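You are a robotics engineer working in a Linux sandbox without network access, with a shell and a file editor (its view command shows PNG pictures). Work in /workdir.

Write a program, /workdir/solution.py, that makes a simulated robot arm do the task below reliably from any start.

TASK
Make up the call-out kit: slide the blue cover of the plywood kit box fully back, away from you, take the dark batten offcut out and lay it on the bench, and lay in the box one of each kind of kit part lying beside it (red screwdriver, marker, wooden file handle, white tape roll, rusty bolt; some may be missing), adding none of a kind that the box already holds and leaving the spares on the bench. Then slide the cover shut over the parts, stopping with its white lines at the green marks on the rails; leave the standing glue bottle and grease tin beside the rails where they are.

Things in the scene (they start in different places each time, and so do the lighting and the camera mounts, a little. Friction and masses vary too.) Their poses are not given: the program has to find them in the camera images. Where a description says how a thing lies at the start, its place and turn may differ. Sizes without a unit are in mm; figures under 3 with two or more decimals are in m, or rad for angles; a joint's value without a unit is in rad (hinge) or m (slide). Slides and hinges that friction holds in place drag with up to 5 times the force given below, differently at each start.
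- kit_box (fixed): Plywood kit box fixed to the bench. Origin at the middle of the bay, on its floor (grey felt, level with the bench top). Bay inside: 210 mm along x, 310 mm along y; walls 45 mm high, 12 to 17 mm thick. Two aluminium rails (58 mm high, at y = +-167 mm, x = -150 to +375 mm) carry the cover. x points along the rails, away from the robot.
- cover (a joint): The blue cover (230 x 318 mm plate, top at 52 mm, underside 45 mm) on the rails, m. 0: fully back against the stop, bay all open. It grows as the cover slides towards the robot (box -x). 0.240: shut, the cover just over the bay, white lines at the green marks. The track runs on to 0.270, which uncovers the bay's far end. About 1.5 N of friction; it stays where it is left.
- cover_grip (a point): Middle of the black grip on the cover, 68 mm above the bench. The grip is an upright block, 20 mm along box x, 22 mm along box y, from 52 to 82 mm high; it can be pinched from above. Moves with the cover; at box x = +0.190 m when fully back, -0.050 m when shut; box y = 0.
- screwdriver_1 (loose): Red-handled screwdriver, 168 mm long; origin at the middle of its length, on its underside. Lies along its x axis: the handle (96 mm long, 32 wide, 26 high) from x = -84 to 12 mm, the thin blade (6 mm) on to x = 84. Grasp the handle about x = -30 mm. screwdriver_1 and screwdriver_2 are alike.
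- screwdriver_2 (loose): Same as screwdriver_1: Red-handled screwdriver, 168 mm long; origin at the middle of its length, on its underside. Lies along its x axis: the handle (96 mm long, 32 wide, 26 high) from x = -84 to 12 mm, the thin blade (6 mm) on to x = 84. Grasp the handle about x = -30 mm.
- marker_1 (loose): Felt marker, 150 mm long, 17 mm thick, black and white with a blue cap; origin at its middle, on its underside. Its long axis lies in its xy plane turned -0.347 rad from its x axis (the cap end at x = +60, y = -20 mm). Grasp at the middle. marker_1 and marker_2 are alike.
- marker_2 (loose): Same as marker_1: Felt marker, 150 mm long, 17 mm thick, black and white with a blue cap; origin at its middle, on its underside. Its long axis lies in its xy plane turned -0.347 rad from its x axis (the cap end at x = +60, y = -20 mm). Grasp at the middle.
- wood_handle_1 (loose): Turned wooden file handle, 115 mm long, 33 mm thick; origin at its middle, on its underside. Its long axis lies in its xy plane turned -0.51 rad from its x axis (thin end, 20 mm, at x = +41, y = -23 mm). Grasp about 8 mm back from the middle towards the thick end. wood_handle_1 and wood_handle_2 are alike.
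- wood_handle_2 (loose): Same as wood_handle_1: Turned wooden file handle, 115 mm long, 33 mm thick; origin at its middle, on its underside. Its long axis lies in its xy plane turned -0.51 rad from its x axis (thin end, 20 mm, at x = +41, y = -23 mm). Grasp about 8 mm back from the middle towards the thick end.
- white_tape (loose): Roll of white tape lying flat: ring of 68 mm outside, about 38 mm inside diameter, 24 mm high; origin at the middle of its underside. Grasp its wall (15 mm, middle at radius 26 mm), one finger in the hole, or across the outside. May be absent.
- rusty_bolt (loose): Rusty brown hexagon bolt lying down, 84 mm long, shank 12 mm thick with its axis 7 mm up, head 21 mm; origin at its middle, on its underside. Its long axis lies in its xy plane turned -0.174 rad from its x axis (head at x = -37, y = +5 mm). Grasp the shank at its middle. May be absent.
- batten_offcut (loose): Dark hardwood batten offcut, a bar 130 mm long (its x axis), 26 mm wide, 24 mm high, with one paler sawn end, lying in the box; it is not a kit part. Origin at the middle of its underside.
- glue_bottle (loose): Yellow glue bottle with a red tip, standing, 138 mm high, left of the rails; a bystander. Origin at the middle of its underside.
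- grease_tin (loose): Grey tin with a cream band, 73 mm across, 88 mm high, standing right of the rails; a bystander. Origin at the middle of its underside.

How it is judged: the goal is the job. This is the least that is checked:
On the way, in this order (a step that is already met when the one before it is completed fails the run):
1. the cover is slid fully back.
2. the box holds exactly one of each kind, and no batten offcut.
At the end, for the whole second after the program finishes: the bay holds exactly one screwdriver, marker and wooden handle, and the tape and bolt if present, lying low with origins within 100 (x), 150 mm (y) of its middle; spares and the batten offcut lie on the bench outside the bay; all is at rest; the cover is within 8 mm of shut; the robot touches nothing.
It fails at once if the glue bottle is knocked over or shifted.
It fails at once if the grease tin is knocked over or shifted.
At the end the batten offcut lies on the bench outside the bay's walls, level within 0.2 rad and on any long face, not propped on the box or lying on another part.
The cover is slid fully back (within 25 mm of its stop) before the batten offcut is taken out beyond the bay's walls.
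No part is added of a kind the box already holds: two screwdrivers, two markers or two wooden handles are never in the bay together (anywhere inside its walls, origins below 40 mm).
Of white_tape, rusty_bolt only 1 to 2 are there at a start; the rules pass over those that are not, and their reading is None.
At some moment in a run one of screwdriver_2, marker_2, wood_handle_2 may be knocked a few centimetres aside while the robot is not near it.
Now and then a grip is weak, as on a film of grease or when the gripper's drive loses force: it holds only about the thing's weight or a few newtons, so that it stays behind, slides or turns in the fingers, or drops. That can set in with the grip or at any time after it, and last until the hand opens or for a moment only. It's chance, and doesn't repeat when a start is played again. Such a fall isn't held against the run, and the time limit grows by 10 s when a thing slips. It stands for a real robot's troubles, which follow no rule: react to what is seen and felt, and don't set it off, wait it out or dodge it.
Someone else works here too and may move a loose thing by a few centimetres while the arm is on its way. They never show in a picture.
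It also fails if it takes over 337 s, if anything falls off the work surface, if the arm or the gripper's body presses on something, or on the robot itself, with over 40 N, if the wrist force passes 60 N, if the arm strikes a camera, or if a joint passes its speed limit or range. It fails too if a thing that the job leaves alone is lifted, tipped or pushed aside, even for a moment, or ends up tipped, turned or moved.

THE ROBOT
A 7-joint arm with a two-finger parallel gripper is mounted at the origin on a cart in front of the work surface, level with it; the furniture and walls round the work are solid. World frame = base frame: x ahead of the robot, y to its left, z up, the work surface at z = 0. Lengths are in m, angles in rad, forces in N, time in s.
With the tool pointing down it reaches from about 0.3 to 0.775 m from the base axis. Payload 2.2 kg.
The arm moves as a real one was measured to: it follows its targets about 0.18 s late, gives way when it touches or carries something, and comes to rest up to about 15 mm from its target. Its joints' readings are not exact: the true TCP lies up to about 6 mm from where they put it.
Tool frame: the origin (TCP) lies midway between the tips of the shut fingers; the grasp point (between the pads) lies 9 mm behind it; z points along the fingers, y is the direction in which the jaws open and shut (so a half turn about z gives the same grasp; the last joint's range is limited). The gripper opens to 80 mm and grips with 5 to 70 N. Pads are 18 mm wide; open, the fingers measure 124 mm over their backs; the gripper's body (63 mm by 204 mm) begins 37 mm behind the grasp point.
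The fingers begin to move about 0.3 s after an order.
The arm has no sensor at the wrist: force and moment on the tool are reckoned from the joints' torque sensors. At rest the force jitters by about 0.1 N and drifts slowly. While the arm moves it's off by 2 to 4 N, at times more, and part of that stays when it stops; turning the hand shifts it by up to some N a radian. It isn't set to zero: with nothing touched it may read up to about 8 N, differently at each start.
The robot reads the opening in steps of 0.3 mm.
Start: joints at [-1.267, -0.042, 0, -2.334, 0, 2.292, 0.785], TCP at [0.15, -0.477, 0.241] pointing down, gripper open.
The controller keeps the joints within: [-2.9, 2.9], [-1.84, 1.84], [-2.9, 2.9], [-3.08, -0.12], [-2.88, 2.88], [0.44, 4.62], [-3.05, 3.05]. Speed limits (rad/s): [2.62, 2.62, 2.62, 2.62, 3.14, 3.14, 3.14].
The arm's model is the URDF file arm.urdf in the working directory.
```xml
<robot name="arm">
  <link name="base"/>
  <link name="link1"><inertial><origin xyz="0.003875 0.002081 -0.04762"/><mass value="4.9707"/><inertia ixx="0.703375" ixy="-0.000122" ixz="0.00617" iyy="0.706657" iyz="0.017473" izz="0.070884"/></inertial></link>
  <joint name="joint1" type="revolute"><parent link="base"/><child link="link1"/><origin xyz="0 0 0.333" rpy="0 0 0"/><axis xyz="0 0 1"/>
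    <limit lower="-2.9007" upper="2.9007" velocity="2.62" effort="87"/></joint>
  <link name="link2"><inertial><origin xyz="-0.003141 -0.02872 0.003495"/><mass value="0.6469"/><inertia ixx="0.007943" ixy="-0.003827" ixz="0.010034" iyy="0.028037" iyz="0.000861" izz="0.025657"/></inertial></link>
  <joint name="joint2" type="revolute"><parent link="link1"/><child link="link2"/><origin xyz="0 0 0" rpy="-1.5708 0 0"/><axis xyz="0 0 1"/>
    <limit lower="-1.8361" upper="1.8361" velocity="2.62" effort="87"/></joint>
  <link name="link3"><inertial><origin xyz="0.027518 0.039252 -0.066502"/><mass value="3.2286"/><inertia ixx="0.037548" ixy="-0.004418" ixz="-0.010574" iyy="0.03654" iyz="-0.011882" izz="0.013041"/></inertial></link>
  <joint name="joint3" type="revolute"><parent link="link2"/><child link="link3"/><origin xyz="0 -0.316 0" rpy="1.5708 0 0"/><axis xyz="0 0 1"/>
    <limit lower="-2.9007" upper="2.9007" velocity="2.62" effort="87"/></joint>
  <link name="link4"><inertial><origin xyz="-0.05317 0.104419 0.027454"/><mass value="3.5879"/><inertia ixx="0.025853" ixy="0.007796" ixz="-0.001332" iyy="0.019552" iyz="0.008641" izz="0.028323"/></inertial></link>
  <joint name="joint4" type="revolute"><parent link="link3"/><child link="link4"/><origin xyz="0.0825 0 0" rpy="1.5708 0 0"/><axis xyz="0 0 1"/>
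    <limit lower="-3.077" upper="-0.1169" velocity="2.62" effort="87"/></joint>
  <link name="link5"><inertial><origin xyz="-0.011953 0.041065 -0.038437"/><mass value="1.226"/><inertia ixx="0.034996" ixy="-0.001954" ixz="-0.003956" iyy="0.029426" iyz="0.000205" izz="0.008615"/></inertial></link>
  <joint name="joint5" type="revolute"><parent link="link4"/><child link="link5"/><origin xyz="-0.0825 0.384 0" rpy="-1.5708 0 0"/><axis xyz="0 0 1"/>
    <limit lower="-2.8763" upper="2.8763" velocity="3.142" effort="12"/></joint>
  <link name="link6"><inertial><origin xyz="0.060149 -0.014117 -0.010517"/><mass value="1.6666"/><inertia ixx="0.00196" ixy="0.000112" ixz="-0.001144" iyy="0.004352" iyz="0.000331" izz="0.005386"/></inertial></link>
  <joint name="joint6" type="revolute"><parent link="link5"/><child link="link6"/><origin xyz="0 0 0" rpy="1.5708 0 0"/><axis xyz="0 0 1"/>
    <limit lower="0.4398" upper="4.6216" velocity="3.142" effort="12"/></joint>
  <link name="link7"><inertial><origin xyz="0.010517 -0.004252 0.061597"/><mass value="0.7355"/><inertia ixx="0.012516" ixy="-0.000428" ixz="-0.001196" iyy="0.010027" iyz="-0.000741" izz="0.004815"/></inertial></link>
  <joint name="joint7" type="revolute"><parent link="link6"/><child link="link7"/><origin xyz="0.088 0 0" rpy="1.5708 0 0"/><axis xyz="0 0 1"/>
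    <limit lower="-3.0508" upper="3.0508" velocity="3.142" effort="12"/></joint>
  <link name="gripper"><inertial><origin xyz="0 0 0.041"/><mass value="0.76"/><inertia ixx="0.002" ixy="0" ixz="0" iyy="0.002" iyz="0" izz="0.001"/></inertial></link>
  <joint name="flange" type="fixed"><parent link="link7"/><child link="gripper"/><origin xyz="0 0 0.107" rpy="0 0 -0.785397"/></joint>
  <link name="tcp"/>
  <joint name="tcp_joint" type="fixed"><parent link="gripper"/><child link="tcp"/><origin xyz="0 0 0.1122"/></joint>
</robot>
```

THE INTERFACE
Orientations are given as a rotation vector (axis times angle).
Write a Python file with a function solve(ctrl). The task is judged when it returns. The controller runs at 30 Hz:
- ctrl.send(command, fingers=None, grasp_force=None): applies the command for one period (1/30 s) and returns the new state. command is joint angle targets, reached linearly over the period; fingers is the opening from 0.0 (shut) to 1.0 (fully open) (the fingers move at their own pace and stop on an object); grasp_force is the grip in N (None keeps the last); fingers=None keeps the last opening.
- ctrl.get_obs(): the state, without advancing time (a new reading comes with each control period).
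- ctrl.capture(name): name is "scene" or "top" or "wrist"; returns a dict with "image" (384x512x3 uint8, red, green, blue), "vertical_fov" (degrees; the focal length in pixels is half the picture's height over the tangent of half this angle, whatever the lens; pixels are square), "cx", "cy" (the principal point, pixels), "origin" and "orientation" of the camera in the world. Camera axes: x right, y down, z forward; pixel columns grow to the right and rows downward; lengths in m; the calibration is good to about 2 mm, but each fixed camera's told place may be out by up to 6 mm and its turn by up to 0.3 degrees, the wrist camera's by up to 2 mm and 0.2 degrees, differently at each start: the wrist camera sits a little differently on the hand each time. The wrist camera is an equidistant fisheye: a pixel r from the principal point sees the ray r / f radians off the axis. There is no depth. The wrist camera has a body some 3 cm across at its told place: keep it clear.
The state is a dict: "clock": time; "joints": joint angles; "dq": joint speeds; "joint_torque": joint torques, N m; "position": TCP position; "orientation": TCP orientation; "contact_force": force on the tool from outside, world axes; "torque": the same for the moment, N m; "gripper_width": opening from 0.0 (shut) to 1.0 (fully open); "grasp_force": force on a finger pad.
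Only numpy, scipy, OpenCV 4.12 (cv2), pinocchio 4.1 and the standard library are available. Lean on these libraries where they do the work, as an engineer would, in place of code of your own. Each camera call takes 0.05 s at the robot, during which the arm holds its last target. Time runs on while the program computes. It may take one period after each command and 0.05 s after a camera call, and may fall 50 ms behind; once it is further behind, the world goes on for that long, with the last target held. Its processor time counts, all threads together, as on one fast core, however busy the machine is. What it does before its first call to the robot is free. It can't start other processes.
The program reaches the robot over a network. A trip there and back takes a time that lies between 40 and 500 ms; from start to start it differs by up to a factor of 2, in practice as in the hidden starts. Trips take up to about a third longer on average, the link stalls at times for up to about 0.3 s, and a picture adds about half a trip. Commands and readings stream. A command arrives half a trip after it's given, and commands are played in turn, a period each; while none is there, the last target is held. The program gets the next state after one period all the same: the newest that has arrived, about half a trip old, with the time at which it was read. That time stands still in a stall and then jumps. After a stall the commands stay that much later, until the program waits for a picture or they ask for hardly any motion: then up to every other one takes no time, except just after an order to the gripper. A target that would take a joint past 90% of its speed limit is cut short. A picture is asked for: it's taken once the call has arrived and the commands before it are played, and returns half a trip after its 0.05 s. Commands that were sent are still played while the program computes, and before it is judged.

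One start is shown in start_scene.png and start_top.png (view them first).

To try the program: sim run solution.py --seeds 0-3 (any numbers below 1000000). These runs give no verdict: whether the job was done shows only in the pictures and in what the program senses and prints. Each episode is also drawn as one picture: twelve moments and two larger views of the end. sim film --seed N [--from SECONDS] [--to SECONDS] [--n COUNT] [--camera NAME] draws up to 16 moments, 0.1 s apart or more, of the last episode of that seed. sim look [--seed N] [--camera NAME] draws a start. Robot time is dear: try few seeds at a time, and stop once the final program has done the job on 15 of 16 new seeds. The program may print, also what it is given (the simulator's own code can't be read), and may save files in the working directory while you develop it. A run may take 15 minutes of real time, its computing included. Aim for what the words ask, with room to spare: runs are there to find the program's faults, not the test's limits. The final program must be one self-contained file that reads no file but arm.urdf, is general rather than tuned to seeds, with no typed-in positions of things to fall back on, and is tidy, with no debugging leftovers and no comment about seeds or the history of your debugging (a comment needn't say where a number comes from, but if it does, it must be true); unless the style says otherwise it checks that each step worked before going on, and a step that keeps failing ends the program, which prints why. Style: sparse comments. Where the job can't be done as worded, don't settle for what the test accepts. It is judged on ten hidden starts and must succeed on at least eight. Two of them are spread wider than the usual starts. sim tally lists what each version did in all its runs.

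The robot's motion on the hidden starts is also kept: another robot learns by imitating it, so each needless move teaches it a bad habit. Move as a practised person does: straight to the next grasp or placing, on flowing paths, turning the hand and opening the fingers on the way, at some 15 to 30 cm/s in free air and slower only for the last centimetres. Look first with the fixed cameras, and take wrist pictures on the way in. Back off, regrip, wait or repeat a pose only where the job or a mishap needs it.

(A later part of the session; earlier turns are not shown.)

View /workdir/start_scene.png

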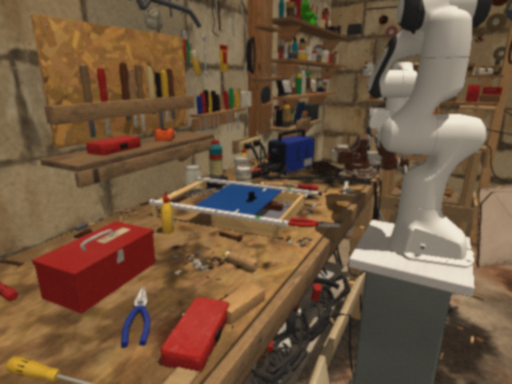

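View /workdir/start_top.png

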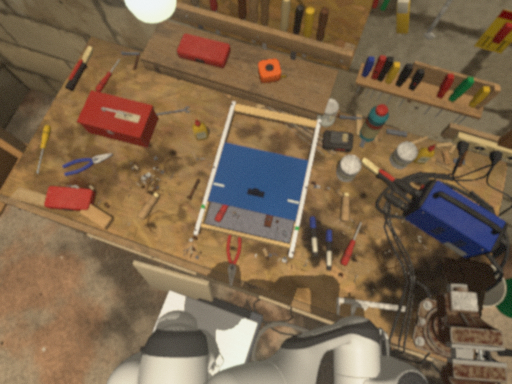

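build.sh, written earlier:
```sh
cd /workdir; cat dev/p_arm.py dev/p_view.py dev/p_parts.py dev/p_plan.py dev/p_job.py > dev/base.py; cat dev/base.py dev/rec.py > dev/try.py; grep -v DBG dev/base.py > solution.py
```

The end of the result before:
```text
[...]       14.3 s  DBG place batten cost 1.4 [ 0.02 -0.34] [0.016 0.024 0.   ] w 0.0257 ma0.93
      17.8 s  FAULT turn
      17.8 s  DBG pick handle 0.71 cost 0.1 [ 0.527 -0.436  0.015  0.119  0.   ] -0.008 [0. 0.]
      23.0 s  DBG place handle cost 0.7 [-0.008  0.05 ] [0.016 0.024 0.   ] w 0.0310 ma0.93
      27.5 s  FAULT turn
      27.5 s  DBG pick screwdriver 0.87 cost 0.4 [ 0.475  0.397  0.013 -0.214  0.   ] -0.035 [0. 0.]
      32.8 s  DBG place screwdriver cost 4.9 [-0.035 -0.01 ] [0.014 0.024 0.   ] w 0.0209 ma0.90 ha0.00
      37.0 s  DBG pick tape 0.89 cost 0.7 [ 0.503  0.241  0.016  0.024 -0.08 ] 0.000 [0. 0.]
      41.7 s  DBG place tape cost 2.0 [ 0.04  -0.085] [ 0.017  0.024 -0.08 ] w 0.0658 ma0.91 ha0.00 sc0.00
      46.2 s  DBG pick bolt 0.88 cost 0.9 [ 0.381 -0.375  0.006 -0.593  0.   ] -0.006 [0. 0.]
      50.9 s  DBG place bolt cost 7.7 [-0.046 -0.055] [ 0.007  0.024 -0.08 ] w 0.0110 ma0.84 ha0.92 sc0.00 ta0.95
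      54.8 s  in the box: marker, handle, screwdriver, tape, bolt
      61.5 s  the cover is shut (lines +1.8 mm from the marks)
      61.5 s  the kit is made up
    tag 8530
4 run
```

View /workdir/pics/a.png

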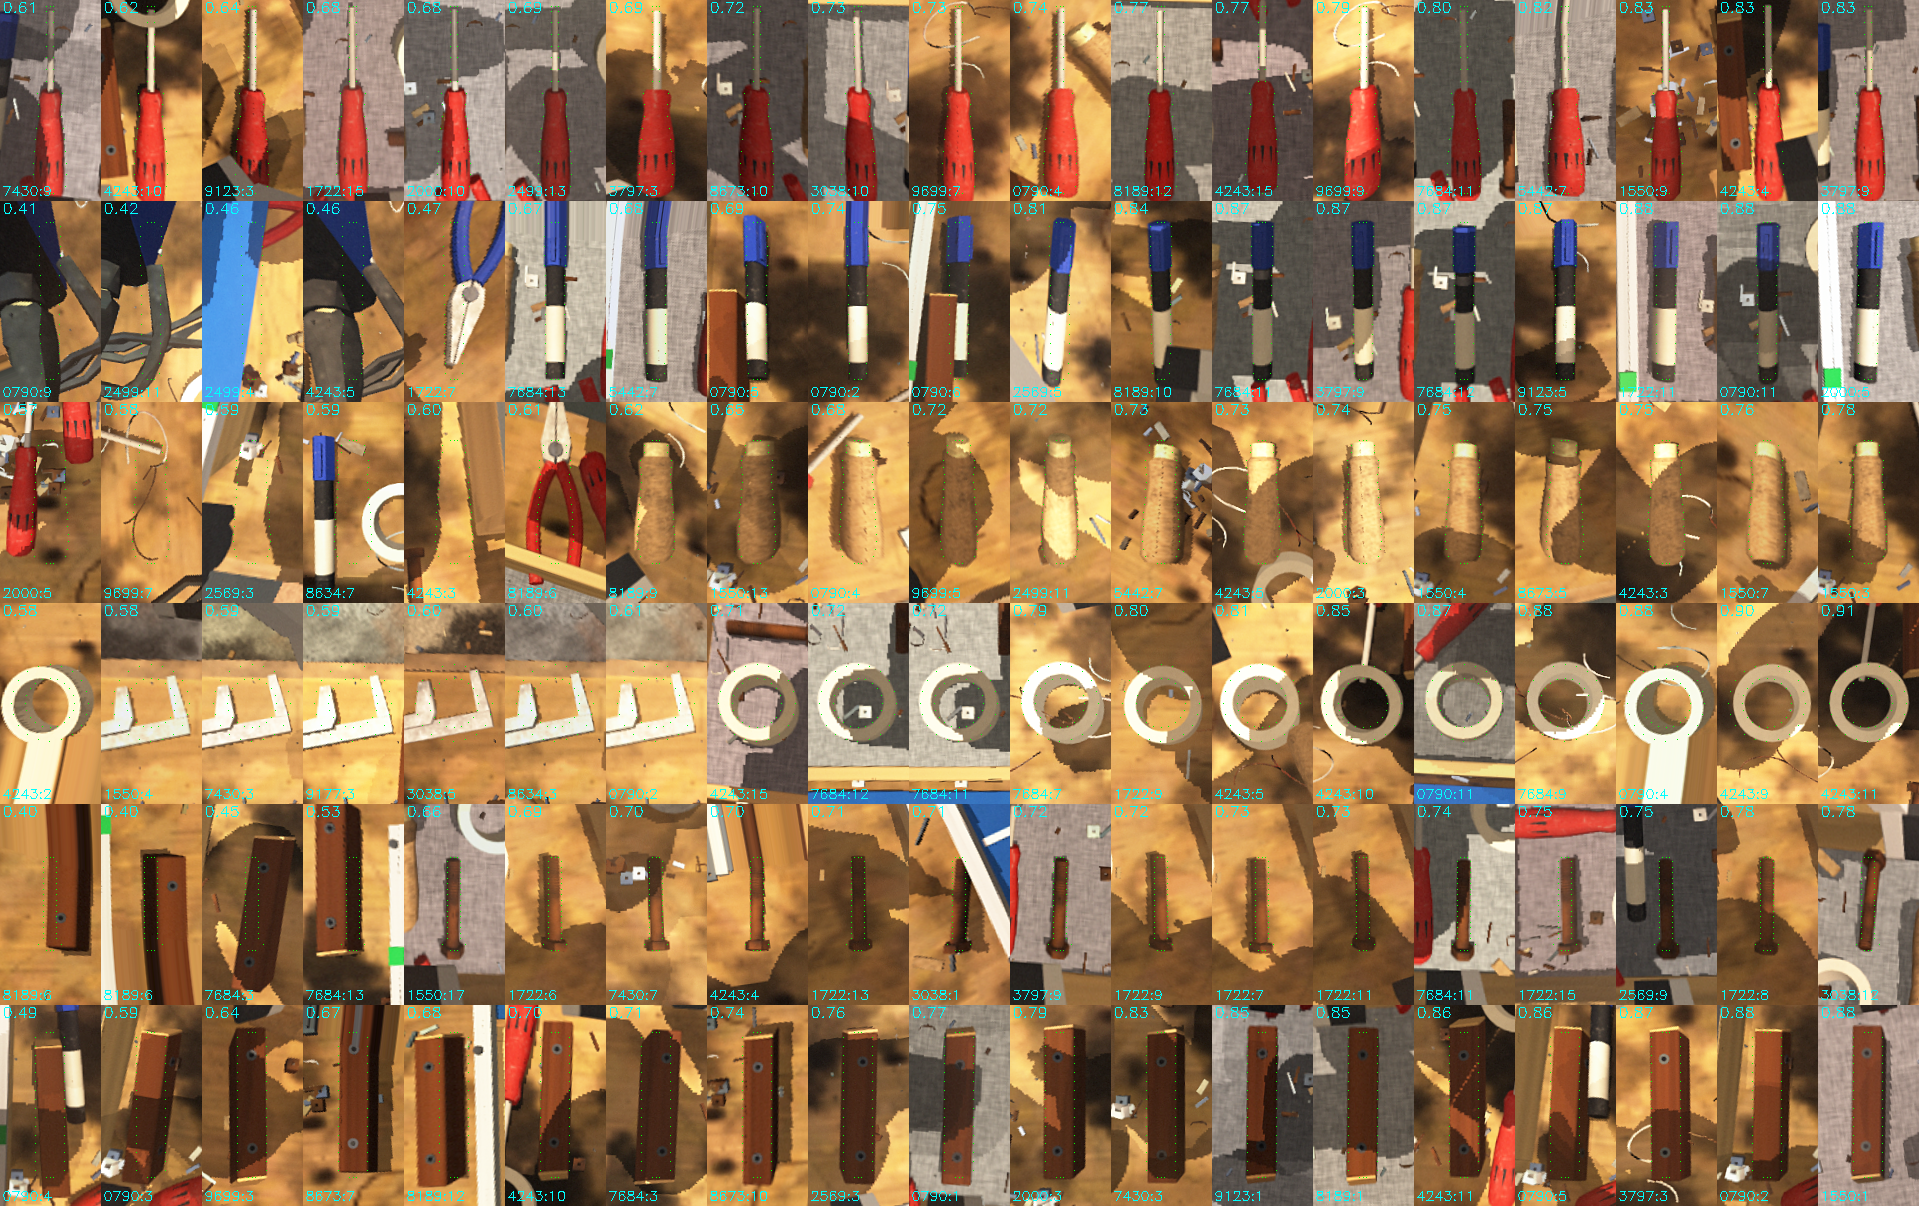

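```bash
cd /workdir; PYTHONPATH=dev python3 - <<'E'
from sub import sub
sub('dev/p_parts.py',("(3, 0.04), (2, 0.03), (1, 0.02), (1, 0.02), (1, 0.01))","(3, 0.04), (2, 0.03), (0, 0.02), (1, 0.02), (1, 0.02), (1, 0.01))"))
sub('dev/p_plan.py',
("    if len(bottle) < 30","    match[np.linalg.norm(xy, axis=-1) > 0.92] = 0  # far out of the arm's way\n    if len(bottle) < 30"),
("        self.parts = []\n","        self.parts = []\n        self.present = set(PAIRED)  # kit kinds known for sure to be about\n"),
('''        tall = np.vstack([self.bystanders[:1], self.bulky])
        return clearance(np.float32([[[*xy, 0]]]), tall, within=0.2)[0] < 0.15''','''        return clearance(np.float32([[[*xy, 0]]]), np.vstack([self.bystanders, self.bulky]), within=0.2)[0] < 0.14'''),
('''        found = distinct(part for kind in KINDS for part in plan.find(kind, 0.45))
        found = [new for new in found if near(new) and plan.shows(new) > 0.6
                 and (new.score > new.kind.enough[1] or any(same(old, new) for old in self.parts))]
''','''        def believable(new):
            if any(same(old, new) for old in self.parts):
                return True
            if new.kind in KIT and new.kind not in self.present:
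                return new.score > 0.76
            return new.score > new.kind.enough[1] - 0.06 * self.in_bay(new)

        found = distinct(part for kind in KINDS for part in plan.find(kind, 0.45))
        found = [new for new in found if near(new) and plan.shows(new) > 0.6 and believable(new)]
'''),
('''            for miss in self.misses:
''','''            if len(skews) > 1:
                swung = xy[:, None] + turn(kind.outline / 1000 - np.c_[offset, 0 * offset][:, None], (part.yaw + skew)[:, None])
                swung = np.float32(np.dstack([swung, np.zeros(swung.shape[:2])]))
                cost += (skew != 0) * (3 * short_of(0.02, clearance(swung, self.bystanders))
                                       + short_of(0.003, clearance(swung, self._box_solids()[:4])))
            for miss in self.misses:
'''),
('''        hold = Hold(kind, offset[i], wrap(part.yaw - line[i]), depth[i], width[i], self.way_out(part), poses[i])
        return cost[i], poses[i], opening[i], hold''','''        return cost[i], opening[i], Hold(kind, poses[i], offset[i], wrap(part.yaw - line[i]), depth[i], width[i])'''),
("    way_out: np.ndarray\n    pose: np.ndarray  # of the hand, at the grasp\n",""),
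("    kind: Kind\n    offset","    kind: Kind\n    pose: np.ndarray  # of the hand at the grasp\n    offset"),
("(cost, hand pose, opening, hold)","(cost, opening, hold)"),
)
sub('dev/p_job.py',
("        self.wanted = set(PAIRED)\n",""),
("_, pose, opening, _ = self.scene.best_grasp(part)\n            xy = part.xy - 0.035 * heading(pose[3])","_, opening, hold = self.scene.best_grasp(part)\n            xy = part.xy - 0.035 * heading(hold.pose[3])"),
("self.box.level + HOVER, pose[3], 0], opening)","self.box.level + HOVER, hold.pose[3], 0], opening)"),
("        cost, pose, opening, hold = self.scene.best_grasp(part)\n","        cost, opening, hold = self.scene.best_grasp(part)\n        pose = hold.pose\n"),
(" {hold.way_out.round(3)}",""),
("way_out, gripped = hold.way_out, False","way_out, gripped = scene.way_out(hold.part_at(hold.pose)), False"),
("self.box_pose(0.05, 0.01, 0.215)","self.box_pose(0.04, 0.01, 0.245)"),
('''        self.arm.move(self.rise() + [(pose, FAST)], opening=opening, lead=0.8)
''','''        """Takes the empty hand to a pose in free air, kept within reach and short of the shelf."""
        xy = np.minimum(pose[:2], [0.675, np.inf])
        xy *= min(1, 0.75 / np.linalg.norm(xy))
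        self.arm.move(self.rise() + [(np.r_[xy, pose[2:]], FAST)], opening=opening, lead=0.8)
'''),
("np.r_[min(xy[0], 0.675), xy[1], self","np.r_[xy, self"),("np.r_[min(above[0], 0.66), above[1], box","np.r_[above, box"),
("self.travel(at_height(pose, self.box.level + HOVER) * [1, 1, 1, 1, 0])","self.travel(np.r_[pose[:2], self.box.level + HOVER, pose[3], 0])"),
('''        self.wanted |= {part.kind for part in self.scene.parts if part.kind in KIT and part.score > 0.7}
        kinds = self.wanted | {part.kind for part in self.scene.parts}
        return [kind for kind in KIT if kind in kinds
                and not any(self.scene.stowed(part) for part in self.scene.of_kind(kind))]
''','''        scene = self.scene
        scene.present |= {part.kind for part in scene.parts if part.kind in KIT and part.score > 0.7}
        return [kind for kind in KIT if (kind in scene.present or scene.of_kind(kind))
                and not any(scene.stowed(part) for part in scene.of_kind(kind))]
'''),
('''        if not (scene.of_kind(TAPE) or scene.of_kind(BOLT)):
            self.search(BOLT)
        while True:
            if not self.missing():
''','''        while True:
            if not self.missing() and not (scene.of_kind(TAPE) or scene.of_kind(BOLT) or self.search(BOLT, TAPE)):
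                self.say("found neither tape nor bolt")
            if not self.missing():
'''),
('''                if hold:
                    self.wanted.add(kind)
                    if not self.to_bay(hold) and len(scene.of_kind(kind)) < count:
                        self.search(kind)
''','''                if hold and not self.to_bay(hold) and kind in scene.present and len(scene.of_kind(kind)) < count:
                    self.search(kind)
'''),
('''    def search(self, kind):
        """Looks over the bench until one more part of this kind turns up."""
        self.say(f"looking for the {kind.name}")
        known = self.scene.of_kind(kind)
''','''    def search(self, *kinds):
        """Looks over the bench until one more part of these kinds turns up."""
        self.say("looking for the " + " or ".join(kind.name for kind in kinds))
        known = list(self.scene.parts)
'''),
("any(part not in known for part in self.scene.of_kind(kind))","any(part.kind in kinds and part not in known for part in self.scene.parts)"),
('''                gripped |= arm.obs["grasp_force"] > 1
''','''                if arm.obs["grasp_force"] > 1:
                    gripped = True
                    scene.present.add(hold.kind)
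'''),
("# kit kinds known","# kinds known") if 0 else ("def say","def say"),
('''        rest, drags, nudges, done = np.array(arm.obs["contact_force"]), [4.0], [], 0.0

        def lost_grip():
            nonlocal done
''','''        rest, done = np.array(arm.obs["contact_force"]), 0.0
        drags, nudges, resistance = [4.0], [], []

        def trouble():
            nonlocal done
            resistance.append((rest - arm.obs["contact_force"])[:2] @ way)
'''),
('''drags.append((rest - arm.obs["contact_force"])[:2] @ way)''','''drags.append(resistance[-1])'''),
('''            return arm.width < 0.012

        held = arm.move(''','''            return arm.width < 0.012 or np.median(resistance[-5:]) > 22

        arrived = arm.move('''),("0.08)], lost_grip)","0.08)], trouble)"),
("                         (self.box_pose(x + stroke, 0","                            (self.box_pose(x + stroke, 0"),
("2 if held and goal == SHUT","2 if arrived and goal == SHUT"),
('''        held = held and not lost_grip()
        arm.push_goal = np.zeros(3)
        box.cover -= np.sign(stroke) * done if not held else stroke
''','''        box.cover -= stroke if arrived else np.sign(stroke) * done
'''),
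('''        if not held:
            self.say("the cover's grip slipped")
            return "slipped"
        return "blocked" if (rest - arm.obs["contact_force"])[:2] @ way > np.median(drags) + 6 else "done"
''','''        if (rest - arm.obs["contact_force"])[:2] @ way > np.median(drags) + 6:
            return "blocked"
        if not arrived:
            self.say("the cover's grip slipped")
        return "done" if arrived else "slipped"
'''),
)
sub('dev/p_plan.py',("# kit kinds known","# kinds known"))
E
cat >> dev/fault.py <<'E'
_sl=Job.slide_cover
def _slc(self,goal):
    if _st.get('c',0)%2==0: _st['t']=int(_rng.uniform(62,85)); _st['w']=.022; _st['long']=1; self.say('FAULT cover')
    _st['c']=_st.get('c',0)+1
    return _sl(self,goal)
if 'cover' in _MODES: Job.slide_cover=_slc
E
sed -i "s/if _st\['t'\]<-6:/if _st['t']<(-12 if _st.get('long') else -6):/" dev/fault.py
sed -i 's/find_bystanders(v,b));/find_bystanders(v,b),find_bulky(v,b));/; s/S.bystanders\[0\]\[0\]/S.bystanders[0,:2]/g; s/    S.parts=/    tips.append(S.bystanders[:,:2].ravel()); continue\n    S.parts=/; s/^print(np.mean.*/print(np.min(tips,0),np.max(tips,0))/' dev/v14.py
sh dev/build.sh; python3 dev/v14.py;  (cat dev/base.py; echo "_MODES=['cover']"; cat dev/fault.py dev/rec.py) > dev/tryf.py; sim run dev/tryf.py --seeds 23-24 | grep -v drawn | grep -v "DBG pl"
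```

```text
[0.68 0.68 0.69 0.71 0.72 0.73 0.73 0.76 0.76 0.76 0.77 0.77 0.77 0.77 0.78 0.78 0.78 0.78 0.79 0.79 0.79 0.8  0.8  0.8  0.81 0.82 0.82 0.82 0.83 0.83 0.83 0.84 0.84 0.84 0.84 0.84 0.84 0.85 0.85
 0.85 0.85 0.85 0.85 0.86 0.86 0.86 0.86 0.87 0.87 0.88 0.88 0.89 0.9  0.91 0.91 0.91 0.91 0.92 0.92 0.93 0.93 0.93 0.93 0.94]
[0.62 0.63 0.68 0.68 0.68 0.69 0.69 0.7  0.7  0.71 0.71 0.72 0.72 0.72 0.72 0.73 0.73 0.73 0.73 0.73 0.74 0.74 0.74 0.76 0.76 0.76 0.77 0.77 0.77 0.77 0.77 0.78 0.78 0.78 0.78 0.79 0.79 0.79 0.79
 0.79 0.8  0.8  0.8  0.81 0.81 0.81 0.82 0.82 0.83 0.83 0.83 0.83 0.83 0.84 0.84 0.84 0.84 0.85 0.85 0.85 0.86 0.87 0.9  0.91]
[0.53 0.54 0.55 0.55 0.55 0.55 0.56 0.56 0.56 0.56 0.57 0.57 0.57 0.57 0.57 0.57 0.57 0.57 0.58 0.58 0.58 0.58 0.59 0.59 0.59 0.59 0.59 0.59 0.59 0.59 0.59 0.6  0.6  0.6  0.6  0.6  0.6  0.6  0.61
 0.61 0.61 0.61 0.61 0.62 0.62 0.62 0.62 0.62 0.62 0.62 0.62 0.62 0.63 0.63 0.63 0.63 0.64 0.64 0.64 0.65 0.65 0.66 0.67 0.74]
[0.   0.2  0.21 0.21 0.22 0.22 0.23 0.23 0.23 0.24 0.25 0.27 0.35 0.49 0.56 0.59 0.63 0.65 0.67 0.69 0.69 0.7  0.7  0.7  0.7  0.72 0.73 0.74 0.74 0.74 0.75 0.76 0.78 0.79 0.79 0.8  0.81 0.81 0.81
 0.81 0.81 0.82 0.82 0.83 0.83 0.83 0.84 0.84 0.84 0.84 0.84 0.85 0.85 0.85 0.86 0.86 0.86 0.86 0.87 0.87 0.87 0.87 0.88 0.9 ]
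[0.   0.   0.   0.   0.   0.   0.   0.   0.   0.   0.   0.   0.   0.   0.   0.   0.   0.   0.   0.   0.   0.   0.   0.   0.   0.   0.   0.   0.   0.   0.   0.   0.   0.   0.   0.2  0.21 0.21 0.21
 0.21 0.22 0.22 0.22 0.22 0.23 0.23 0.24 0.25 0.25 0.25 0.27 0.29 0.3  0.3  0.31 0.33 0.33 0.34 0.35 0.38 0.38 0.39 0.41 0.44]
[0.33 0.38 0.49 0.5  0.51 0.52 0.52 0.54 0.55 0.56 0.56 0.56 0.57 0.58 0.58 0.59 0.6  0.61 0.63 0.84 0.92 0.93 0.94 0.94 0.94 0.94 0.94 0.95 0.95 0.96 0.96 0.97 0.97 0.97 0.97 0.97 0.97 0.97 0.97
 0.98 0.98 0.98 0.98 0.98 0.98 0.98 0.98 0.98 0.98 0.98 0.98 0.98 0.98 0.98 0.98 0.98 0.98 0.98 0.98 0.98 0.98 0.98 0.99 0.99]
[ 0.69  0.24  0.59 -0.42] [ 0.79  0.34  0.76 -0.24]
seed 23: ran (80.06 s, 2.57 s of it while the program computed)
  peaks (forces smoothed over 0.04 s; joint_speed as a share of its limit): {'wrist_N': 9.14, 'joint_speed': 0.51}; upsets: ['screwdriver_2 was moved 27 mm at 19.2 s', 'wood_handle_2 knocked at 28.4 s']
  printed:
       0.3 s  on the bench: tape, handle, screwdriver, marker, marker, handle, bolt
       3.7 s  FAULT cover
       7.7 s  DBG aim [0.0004 0.0035 0.    ] level 0.0049 drag 7.2 0.1579 of 0.1849
       7.7 s  the cover's grip slipped
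      15.4 s  DBG aim [0.0004 0.0035 0.    ] level 0.0050 drag 8.7 0.1337 of 0.1484
      17.4 s  the cover is back, 0 mm from its stop
      17.4 s  in the box: screwdriver
      17.4 s  DBG pick batten 0.98 cost 0.7 [ 0.5   -0.066  0.016 -0.125 -0.08 ] 0.000
      27.0 s  DBG pick marker 0.95 cost 0.4 [ 0.34  -0.325  0.009 -0.389  0.   ] 0.000
      36.7 s  DBG pick handle 0.82 cost 0.2 [0.538 0.349 0.016 0.055 0.   ] -0.008
      46.8 s  DBG pick tape 0.95 cost 0.0 [ 0.339  0.329  0.017 -0.11   0.   ] 0.000
      56.7 s  DBG pick bolt 0.91 cost 10.8 [ 0.651  0.209  0.009 -0.079 -0.24 ] -0.006
      65.9 s  in the box: screwdriver, marker, handle, tape, bolt
      65.9 s  FAULT cover
      70.1 s  DBG aim [0.0004 0.0035 0.    ] level 0.0055 drag 1.4 0.0641 of -0.2397
      70.1 s  the cover's grip slipped
      76.8 s  DBG aim [0.0004 0.0035 0.    ] level 0.0057 drag 8.4 0.2265 of -0.2400
      78.7 s  the cover is shut (lines +0.5 mm from the marks)
      78.7 s  the kit is made up
    tag 5077
seed 24: ran (78.99 s, 1.82 s of it while the program computed)
  peaks (forces smoothed over 0.04 s; joint_speed as a share of its limit): {'wrist_N': 7.9, 'joint_speed': 0.39}; upsets: ['screwdriver_2 was moved 35 mm at 5.0 s', 'marker_2 knocked at 25.7 s']
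  printed:
       0.3 s  on the bench: tape, marker, handle, bolt, screwdriver, screwdriver, handle
       3.8 s  FAULT cover
       7.8 s  DBG aim [0.     0.0002 0.    ] level 0.0010 drag 7.3 0.0999 of 0.1757
      15.0 s  DBG aim [0.     0.0002 0.    ] level 0.0018 drag 5.7 0.0628 of 0.0825
      17.1 s  the cover is back, 1 mm from its stop
      17.1 s  in the box: marker
      17.1 s  DBG pick batten 0.96 cost 0.2 [ 0.484 -0.04   0.014 -0.129  0.   ] 0.000
      27.0 s  DBG pick screwdriver 0.92 cost 0.8 [ 0.356 -0.285  0.012 -0.035  0.08 ] -0.035
      36.4 s  DBG pick handle 0.80 cost 1.0 [0.42  0.342 0.014 0.628 0.   ] -0.008
      46.2 s  DBG pick tape 0.95 cost 0.0 [ 0.405 -0.417  0.015 -0.014  0.   ] 0.000
      55.8 s  DBG pick bolt 0.92 cost 0.6 [ 0.544 -0.424  0.005 -0.429  0.   ] -0.006
      65.0 s  in the box: marker, screwdriver, handle, tape, bolt
      65.0 s  FAULT cover
      69.1 s  DBG aim [0.     0.0002 0.    ] level 0.0028 drag 1.2 0.0569 of -0.2386
      69.1 s  the cover's grip slipped
      75.9 s  DBG aim [0.     0.0002 0.    ] level 0.0038 drag 7.2 0.2190 of -0.2376
      77.5 s  the cover is shut (lines +1.0 mm from the marks)
      77.5 s  the kit is made up
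    tag 5334
2 run
```

```bash
cd /workdir && wc -l dev/p_*.py solution.py && cat dev/p_plan.py && cat dev/v14.py
```

```bash
cd /workdir && cat dev/p_job.py
```

```bash
cd /workdir && cat dev/p_arm.py dev/p_view.py
```

```bash
cd /workdir && cat dev/p_parts.py; cat dev/build.sh; cat dev/ends.py; ls; ls data | head -100
```

```text
   171 dev/p_arm.py
   401 dev/p_job.py
   299 dev/p_parts.py
   300 dev/p_plan.py
   156 dev/p_view.py
  1324 solution.py
  2651 total


def find_bystanders(view, box):
    """The glue bottle and the grease tin, as solids (x, y, yaw, half length, half width, radius, top)."""
    def logs(side, z):
        colour, _, xy = view.plan(box.world([0.16, side * 0.335]), (0.2, 0.15), 0.003, z, box.yaw)
        return np.moveaxis(np.log(cv2.GaussianBlur(colour, (0, 0), 1) + 6), -1, 0), xy

    (red, green, blue), xy = logs(1, 0.063)
    bottle = xy[largest_blob((green - blue > 0.85) & (red - green < 0.32))]
    (red, green, blue), xy = logs(-1, 0.088)
    pale = green - 2 * np.abs(green - blue) - 2 * np.abs(red - green)
    radius = np.linalg.norm(grid(*[np.arange(-16, 17) * 0.003] * 2), axis=1).reshape(33, 33)
    lid, around = radius < 0.034, (radius > 0.04) & (radius < 0.048)
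    match = cv2.filter2D(pale, -1, lid / lid.sum() - around / around.sum())
    match[np.linalg.norm(xy, axis=-1) > 0.92] = 0  # far out of the arm's way
    if len(bottle) < 30 or match.max() < 0.2:
        raise Failure("the glue bottle or the grease tin is not in view")
    return np.array([(*bottle.mean(axis=0), 0, 0, 0, 0.031, 0.14), (*xy.reshape(-1, 2)[match.argmax()], 0, 0, 0, 0.039, 0.09)])


def find_bulky(view, box):
    """Big red or blue things round the work (toolbox, welder), as solids."""
    step = 0.005
    colour, _, xy = view.plan(np.array([0.6, -0.05]), (0.33, 0.85), step, 0.0)
    red, green, blue = np.moveaxis(cv2.GaussianBlur(colour, (0, 0), 1) + 3, -1, 0)
    mask = ((red > 1.9 * green) | (blue > 1.25 * red)) & (np.abs(box.local(xy)[..., 1]) > 0.22)
    count, labels = cv2.connectedComponents(cv2.morphologyEx(np.uint8(mask), cv2.MORPH_OPEN, np.ones((7, 7))))
    solids = []
    for points in (np.float32(xy[labels == label]) for label in range(1, count)):
        if len(points) * step ** 2 > 0.025:
            centre, size, angle = cv2.minAreaRect(points)
            solids.append((*centre, np.radians(angle), size[0] / 2, size[1] / 2, 0.004, 0.14))
    return np.reshape(solids, (-1, 7))


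# ---------------------------------------------------------------- choosing hand poses

BENCH_X, BENCH_Y = (0.36, 0.62), 0.45  # where a part may be laid: on the bench and within easy reach
LEANS = np.array([0, 0.08, -0.08, 0.16, -0.16, 0.24, -0.24, 0.32, -0.32])
BODY = np.vstack([grid([-0.026, 0, 0.026], np.linspace(-0.102, 0.102, 19), [-0.046]),
                  grid([-0.032, 0.032], np.linspace(-0.104, 0.104, 7), [-0.065, -0.11]),
                  grid([0.05, 0.087], [0.008, 0.042], [-0.075])])
FINGER = np.vstack([grid([-0.009, 0.009], [0, 0.011], [0]), grid([-0.01, 0.01], [0.016], [-0.018]),
                    grid([-0.01, 0.01], [0.022], [-0.032])])


def hand_points(poses, openings):
    """Points on the fingers and on the hand's body, in the world, for every pose."""
    finger = FINGER + np.multiply.outer(openings / 2, [0, 1, 0])[:, None]
    local = np.concatenate([finger, finger * [1, -1, 1], np.broadcast_to(BODY, (len(poses),) + BODY.shape)], axis=1)
    points = poses[:, None, :3] + local @ hand_rotation(poses).transpose(0, 2, 1)
    return np.split(points.astype(np.float32), [2 * len(FINGER)], axis=1)


def clearance(points, solids, within=0.06):
    """Least distance of each set of points from upright solids."""
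    least = np.full(len(points), within)
    low, high = points[..., :2].min(axis=(0, 1)), points[..., :2].max(axis=(0, 1))
    for x, y, yaw, a, b, radius, top in np.float32(solids):
        if np.linalg.norm(np.clip([x, y], low, high) - [x, y]) > np.hypot(a, b) + radius + within:
            continue
        c, s = np.cos(yaw), np.sin(yaw)
        dx, dy = points[..., 0] - x, points[..., 1] - y
        u, v = np.abs(c * dx + s * dy) - a, np.abs(c * dy - s * dx) - b
        beside = np.sqrt(np.maximum(u, 0) ** 2 + np.maximum(v, 0) ** 2) + np.minimum(np.maximum(u, v), 0) - radius
        least = np.minimum(least, np.maximum(beside, points[..., 2] - top).min(axis=1))
    return least


def short_of(wanted, value):
    """Shortfall in mm."""
    return 1000 * np.maximum(wanted - value, 0)


@dataclass
class Hold:
    """How a part sits in the hand."""
    kind: Kind
    pose: np.ndarray  # of the hand at the grasp
    offset: float  # of the fingers along the part
    twist: float  # part's yaw less the hand's
    depth: float  # of the fingertips above the part's underside
    width: float

    def hulls(self):
        """Corners of the two halves of the held part, in the tool frame."""
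        kind = self.kind
        for xs in ((kind.xs[0], 12), (12, kind.xs[-1])):
            radius = kind.radius(np.linspace(*xs, 9)[1:]).max() / 1000 + 0.003
            flat = turn(grid(np.divide(xs, 1000) - self.offset, [-radius, radius]), self.twist) * [1, -1]
            yield np.vstack([np.c_[flat, np.full(4, z)] for z in (self.depth, self.depth - kind.height)])

    def part_at(self, pose):
        yaw = pose[3] + self.twist
        return Part(self.kind, pose[:2] - self.offset * heading(yaw), wrap(yaw))


class Scene:
    """What is known of the box and the things round it, and where the hand fits among them."""

    def __init__(self, box, bystanders, bulky):
        self.box, self.bystanders, self.bulky = box, bystanders, bulky
        self.misses = []  # hand poses at which a grasp has failed
        self.parts = []
        self.present = set(PAIRED)  # kinds known for sure to be about
        self.fresh = []  # the parts seen well in the latest wrist picture

    def of_kind(self, kind):
        return [part for part in self.parts if part.kind is kind]

    def in_bay(self, part):
        return np.all(np.abs(self.box.local(part.xy)) < BAY + 0.01)

    def on_top(self, part):
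        return any(part.covers(other) > 0.1 for other in self.parts[:self.parts.index(part)])

    def stowed(self, part):
        return np.all(np.abs(self.box.local(part.outline())) < BAY + 0.005) and not self.on_top(part)

    def set_aside(self, part):
        points = np.c_[part.outline(), np.full(len(part.kind.outline), self.box.level)][None]
        others = self._part_solids(part)
        return (not self.in_bay(part) and clearance(points, self._box_solids())[0] > 0.002
                and clearance(points, others)[0] > -0.004)

    def on_track(self, part):
        """Whether it lies between the rails, where the cover comes to stand over it."""
        x, y = self.box.local(part.xy)
        return x > BAY[0] + 0.01 and abs(y) < RAIL_Y

    def way_out(self, part):
        """The sideways shift that takes the part out from under a rail."""
        x, y = self.box.local(part.outline()).T
        side = np.sign(y.mean())
        if x.min() < BAY[0] - 0.03:
            return np.zeros(2)
        if self.on_track(part):
            shift = min(RAIL_Y - 0.016 - (side * y).max(), 0)
        else:
            shift = max(RAIL_Y + 0.016 - (side * y).min(), 0)
        return side * shift * heading(self.box.yaw + np.pi / 2)

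    def shift(self, by):
        for part in self.parts:
            part.xy = part.xy + by
        self.bystanders[:, :2] += by
        self.bulky[:, :2] += by

    def near_tall(self, xy):
        return clearance(np.float32([[[*xy, 0]]]), np.vstack([self.bystanders, self.bulky]), within=0.2)[0] < 0.14

    def update(self, plan, hand_empty):
        """Merges a wrist picture into what is known; parts stay in the order in which they were laid."""
        def gap(a, b):
            return np.linalg.norm(a.xy - b.xy)

        def same(old, new):
            return old.kind is new.kind and gap(old, new) < 0.03 and new.covers(old) + old.covers(new) > 0

        def near(part, slope=0.8):
            return np.linalg.norm(part.xy - plan.view.origin[:2]) < slope * plan.view.origin[2]

        def believable(new):
            if any(same(old, new) for old in self.parts):
                return True
            if new.kind in KIT and new.kind not in self.present:
                return new.score > 0.76
            return new.score > new.kind.enough[1] - 0.06 * self.in_bay(new)

        found = distinct(part for kind in KINDS for part in plan.find(kind, 0.45))
        found = [new for new in found if near(new) and plan.shows(new) > 0.6 and believable(new)]
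        self.fresh, unmatched = [], list(self.parts)
        pairs = [(old, new) for old in self.parts for new in found
                 if old.kind is new.kind and (self.in_bay(new) if self.in_bay(old) else gap(old, new) < 0.1)]
        for old, new in sorted(pairs, key=lambda pair: gap(*pair) - 0.2 * pair[1].score):
            if old in unmatched and new in found:
                unmatched.remove(old)
                found.remove(new)
                trusted = plan.shows(new) > 0.8 and (new.score > new.kind.enough[1] or near(new, 0.35))
                if trusted or not same(old, new):
                    old.xy, old.yaw, old.score = new.xy, new.yaw, new.score
                    self.fresh.append(old)
        for old in unmatched:
            # Nothing leaves the bay by itself, so a part once seen there is never written off.
            if near(old) and plan.shows(old) > 0.9 and (not self.in_bay(old) or hand_empty and not old.score):
                self.parts.remove(old)
        for new in found:
            if any(old.covers(new) > 0.55 and old.score > new.score for old in self.parts):
                continue
            known = self.of_kind(new.kind)
            if len(known) >= (2 if new.kind in PAIRED else 1):
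                stale = min(known, key=lambda part: part.score + self.in_bay(part))
                if not self.in_bay(new) and (stale.score > new.score or self.in_bay(stale)):
                    continue
                self.parts.remove(stale)
            self.parts.append(new)
            self.fresh.append(new)

    def _box_solids(self):
        box = self.box
        return [(*box.world([x, y]), box.yaw, a, b, 0, box.level + top) for x, y, a, b, top in box.blocks()]

    def _part_solids(self, but=None):
        solids = []
        for part in self.parts:
            kind, top = part.kind, self.box.level + part.kind.height
            if part is but:
                continue
            if kind.round:
                solids.append((*part.xy, 0, 0, 0, kind.half[1], top))
            elif kind is SCREWDRIVER:
                solids.append((*part.along(-0.036), part.yaw, 0.038, 0.005, 0.01, top))
                solids.append((*part.along(0.048), part.yaw, 0.036, 0.003, 0, top - 0.009))
            else:
                solids.append((*part.xy, part.yaw, *(kind.half - 0.005), 0.005, top))
        return solids

    def _hand_cost(self, poses, openings, but=None):
        fingers, body = hand_points(poses, openings)
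        both = np.concatenate([fingers, body], axis=1)
        box, parts, level = self._box_solids(), self._part_solids(but), self.box.level
        reach, bearing = np.hypot(poses[:, 0], poses[:, 1]), np.arctan2(poses[:, 1], poses[:, 0])
        over_box, standing = clearance(body, box), clearance(both, self.bystanders)
        return (1.0 * short_of(0.005, over_box) + 2.0 * short_of(0.001, over_box)
                + 1.0 * short_of(0.006, clearance(fingers, box))
                + 0.7 * short_of(0.006, clearance(fingers, parts)) + 0.7 * short_of(0.004, clearance(body, parts))
                + 0.3 * short_of(0.025, standing) + 10 * short_of(0.01, standing)
                + 1.0 * short_of(0.014, clearance(both, self.bulky))
                + 2.0 * short_of(0.001, fingers[..., 2].min(axis=1) - level)
                + 2.0 * short_of(0.006, body[..., 2].min(axis=1) - level)
                + short_of(0.31, reach) + short_of(reach, 0.77)
                + short_of(-1.95, poses[:, 3] - bearing) + short_of(poses[:, 3] - bearing, 3.65)
                + 9 * np.abs(poses[:, 4]) + 1.5 * np.abs(poses[:, 3] - self.box.yaw))

    def best_grasp(self, part):
        """The best (cost, opening, hold) for picking the part up."""
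        kind = part.kind
        if kind.round:
            offsets, lines, spares = [0], self.box.yaw + np.linspace(-np.pi / 2, np.pi, 13), [0.012]
        else:
            offsets, spares = kind.grasp_x + np.array([0, -0.01, 0.01, -0.02, 0.02]), [0.028, 0.015]
            lines = [yaw for yaw in wrap(part.yaw, np.pi) + np.array([0, -np.pi, np.pi]) if -2.6 < yaw < 4.2]
        # Closing askew turns the part into line; it is a way out where the hand has no room square on.
        for skews in ([0], [0] if kind.round else [0, -0.25, 0.25, -0.5, 0.5]):
            offset, line, skew, spare, depth, lean = grid(offsets, lines, skews, spares, kind.depth, LEANS).T
            width = 2 * kind.radius(1000 * offset) / 1000
            opening = np.minimum((width + 0.018 * np.abs(np.sin(skew))) / np.cos(skew) + spare, FULL_OPEN)
            xy = part.along(offset) + ((kind.height / 2 - depth) * np.tan(lean) * heading(line + np.pi / 2)).T
            poses = np.c_[xy, self.box.level + depth, line + skew, lean]
            cost = (self._hand_cost(poses, opening, part) + 200 * np.abs(offset - kind.grasp_x) + 12 * np.abs(skew)
                    + 300 * np.abs(depth - kind.depth[0]) + 1.5 * (spare < spares[0]))
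            if len(skews) > 1:
                swung = xy[:, None] + turn(kind.outline / 1000 - np.c_[offset, 0 * offset][:, None], (part.yaw + skew)[:, None])
                swung = np.float32(np.dstack([swung, np.zeros(swung.shape[:2])]))
                cost += (skew != 0) * (3 * short_of(0.02, clearance(swung, self.bystanders))
                                       + short_of(0.003, clearance(swung, self._box_solids()[:4])))
            for miss in self.misses:
                cost += 8 * np.exp(-np.sum(((poses - miss) / [0.02, 0.02, 1, 0.25, 0.15]) ** 2, axis=1))
            i = cost.argmin()
            if cost[i] < 9:
                break
        return cost[i], opening[i], Hold(kind, poses[i], offset[i], wrap(part.yaw - line[i]), depth[i], width[i])

    def best_place(self, hold, xy, yaw, cost, gap):
        """The best of the spots (xy of the part, hand yaw) for laying it down, as (cost, hand pose, opening)."""
        kind, level = hold.kind, self.box.level
        outline = xy[:, None] + turn(kind.outline[None] / 1000, (yaw + hold.twist)[:, None])
        points = np.float32(np.dstack([outline, np.full(outline.shape[:2], level - 0.05)]))
        walls, others = clearance(points, self._box_solids()), clearance(points, self._part_solids())
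        cost = (cost + 0.25 * short_of(gap, walls) + 3 * short_of(0.006, walls)
                + 0.25 * short_of(gap, others) + 3 * short_of(0.005, others)
                + short_of(0.05, clearance(points, np.vstack([self.bystanders, self.bulky]))))
        spot, drop, lean = grid(np.argsort(cost)[:60], [0.001, 0.004], LEANS[:5]).T
        spot = spot.astype(int)
        poses = np.c_[xy[spot] + hold.offset * heading(yaw[spot] + hold.twist).T,
                      level + hold.depth + drop, yaw[spot], lean]
        opening = min(hold.width + 0.012, FULL_OPEN)
        cost = cost[spot] + self._hand_cost(poses, np.full(len(poses), opening)) + 700 * drop
        return cost.min(), poses[cost.argmin()], opening

    def place_in_bay(self, hold, side):
        """Long parts are ranked lengthwise towards one side; bolt and tape share the other side."""
        twists = [0, np.pi / 2, -np.pi / 2, 0.7, -0.7] if hold.kind.round else [0, np.pi / 2, -np.pi / 2]
        x, y, twist = grid(np.arange(-0.06, 0.061, 0.01), np.arange(-0.125, 0.126, 0.005), twists).T
        if hold.kind in PAIRED:
            cost = 40 * np.abs(x) + 70 * np.abs(y - 0.05 * side)
        else:
            home = (0.045, -0.095 * side) if hold.kind.round else (-0.04, -0.05 * side)
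            cost = 50 * np.hypot(x - home[0], y - home[1])
        return self.best_place(hold, self.box.world(np.c_[x, y]), self.box.yaw + twist, cost + 1.5 * np.abs(twist), 0.02)

    def place_on_bench(self, hold, top, start, then):
        """A bare spot beside the box that lengthens the way from start to then the least."""
        across = np.arange(0.22, 0.451, 0.01)
        xy = self.box.world(grid(np.arange(-0.14, 0.141, 0.02), np.r_[across, -across]))
        xy = xy[(xy[:, 0] > BENCH_X[0]) & (xy[:, 0] < BENCH_X[1]) & (np.abs(xy[:, 1]) < BENCH_Y)]
        bare = top.sample(top.bare, xy[:, None] + turn(hold.kind.outline / 1000, self.box.yaw)).mean(axis=1)
        way = np.linalg.norm(xy - start, axis=1) + np.linalg.norm(xy - then, axis=1)
        return self.best_place(hold, xy, np.full(len(xy), self.box.yaw), 12 * way - 8 * bare, 0.05)
from lib import *
from base import *
T=[];tips=[]
for n,f in enumerate(sorted(glob.glob('data/cap_*'))):
    v=View(pickle.load(open(f,'rb'))['top']); b=Box.find(v); b.refine(v); S=Scene(b,find_bystanders(v,b),find_bulky(v,b)); P=Plan(v,b,np.array([.53,0]),(.27,.6))
    ps=distinct(p for k in KIT for p in P.find(k,.2) if not S.in_bay(p))
    sc={k:[p.score for p in ps if p.kind is k]+[0,0,0] for k in KIT}
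    nh=1 if sc[SCREWDRIVER][1]>.55 and sc[MARKER][1]>.7 else 2
    T.append((sc[HANDLE][0],sc[HANDLE][nh-1],sc[HANDLE][nh],sc[BOLT][0],sc[BOLT][1],sc[TAPE][0]))
    tips.append(S.bystanders[:,:2].ravel()); continue
    S.parts=[p for p in ps if p.score>p.kind.enough[0]];b.cover=0
    for p in S.parts:
        g=S.best_grasp(p)
        if 0: print(n,p.kind.name,round(g[0]),g[1].round(3),round(p.yaw,2),round(g[3].offset,3))
    c,_,xy=v.plan(S.bystanders[0,:2],(.04,.04),.002,.125); m=largest_blob(c[...,0]>2*c[...,1]+5); tips.append(xy[m].mean(0)-S.bystanders[0,:2])
T=np.array(T); np.set_printoptions(linewidth=200,precision=2)
for i in range(6): print(np.sort(T[:,i]))
print(np.min(tips,0),np.max(tips,0))
```

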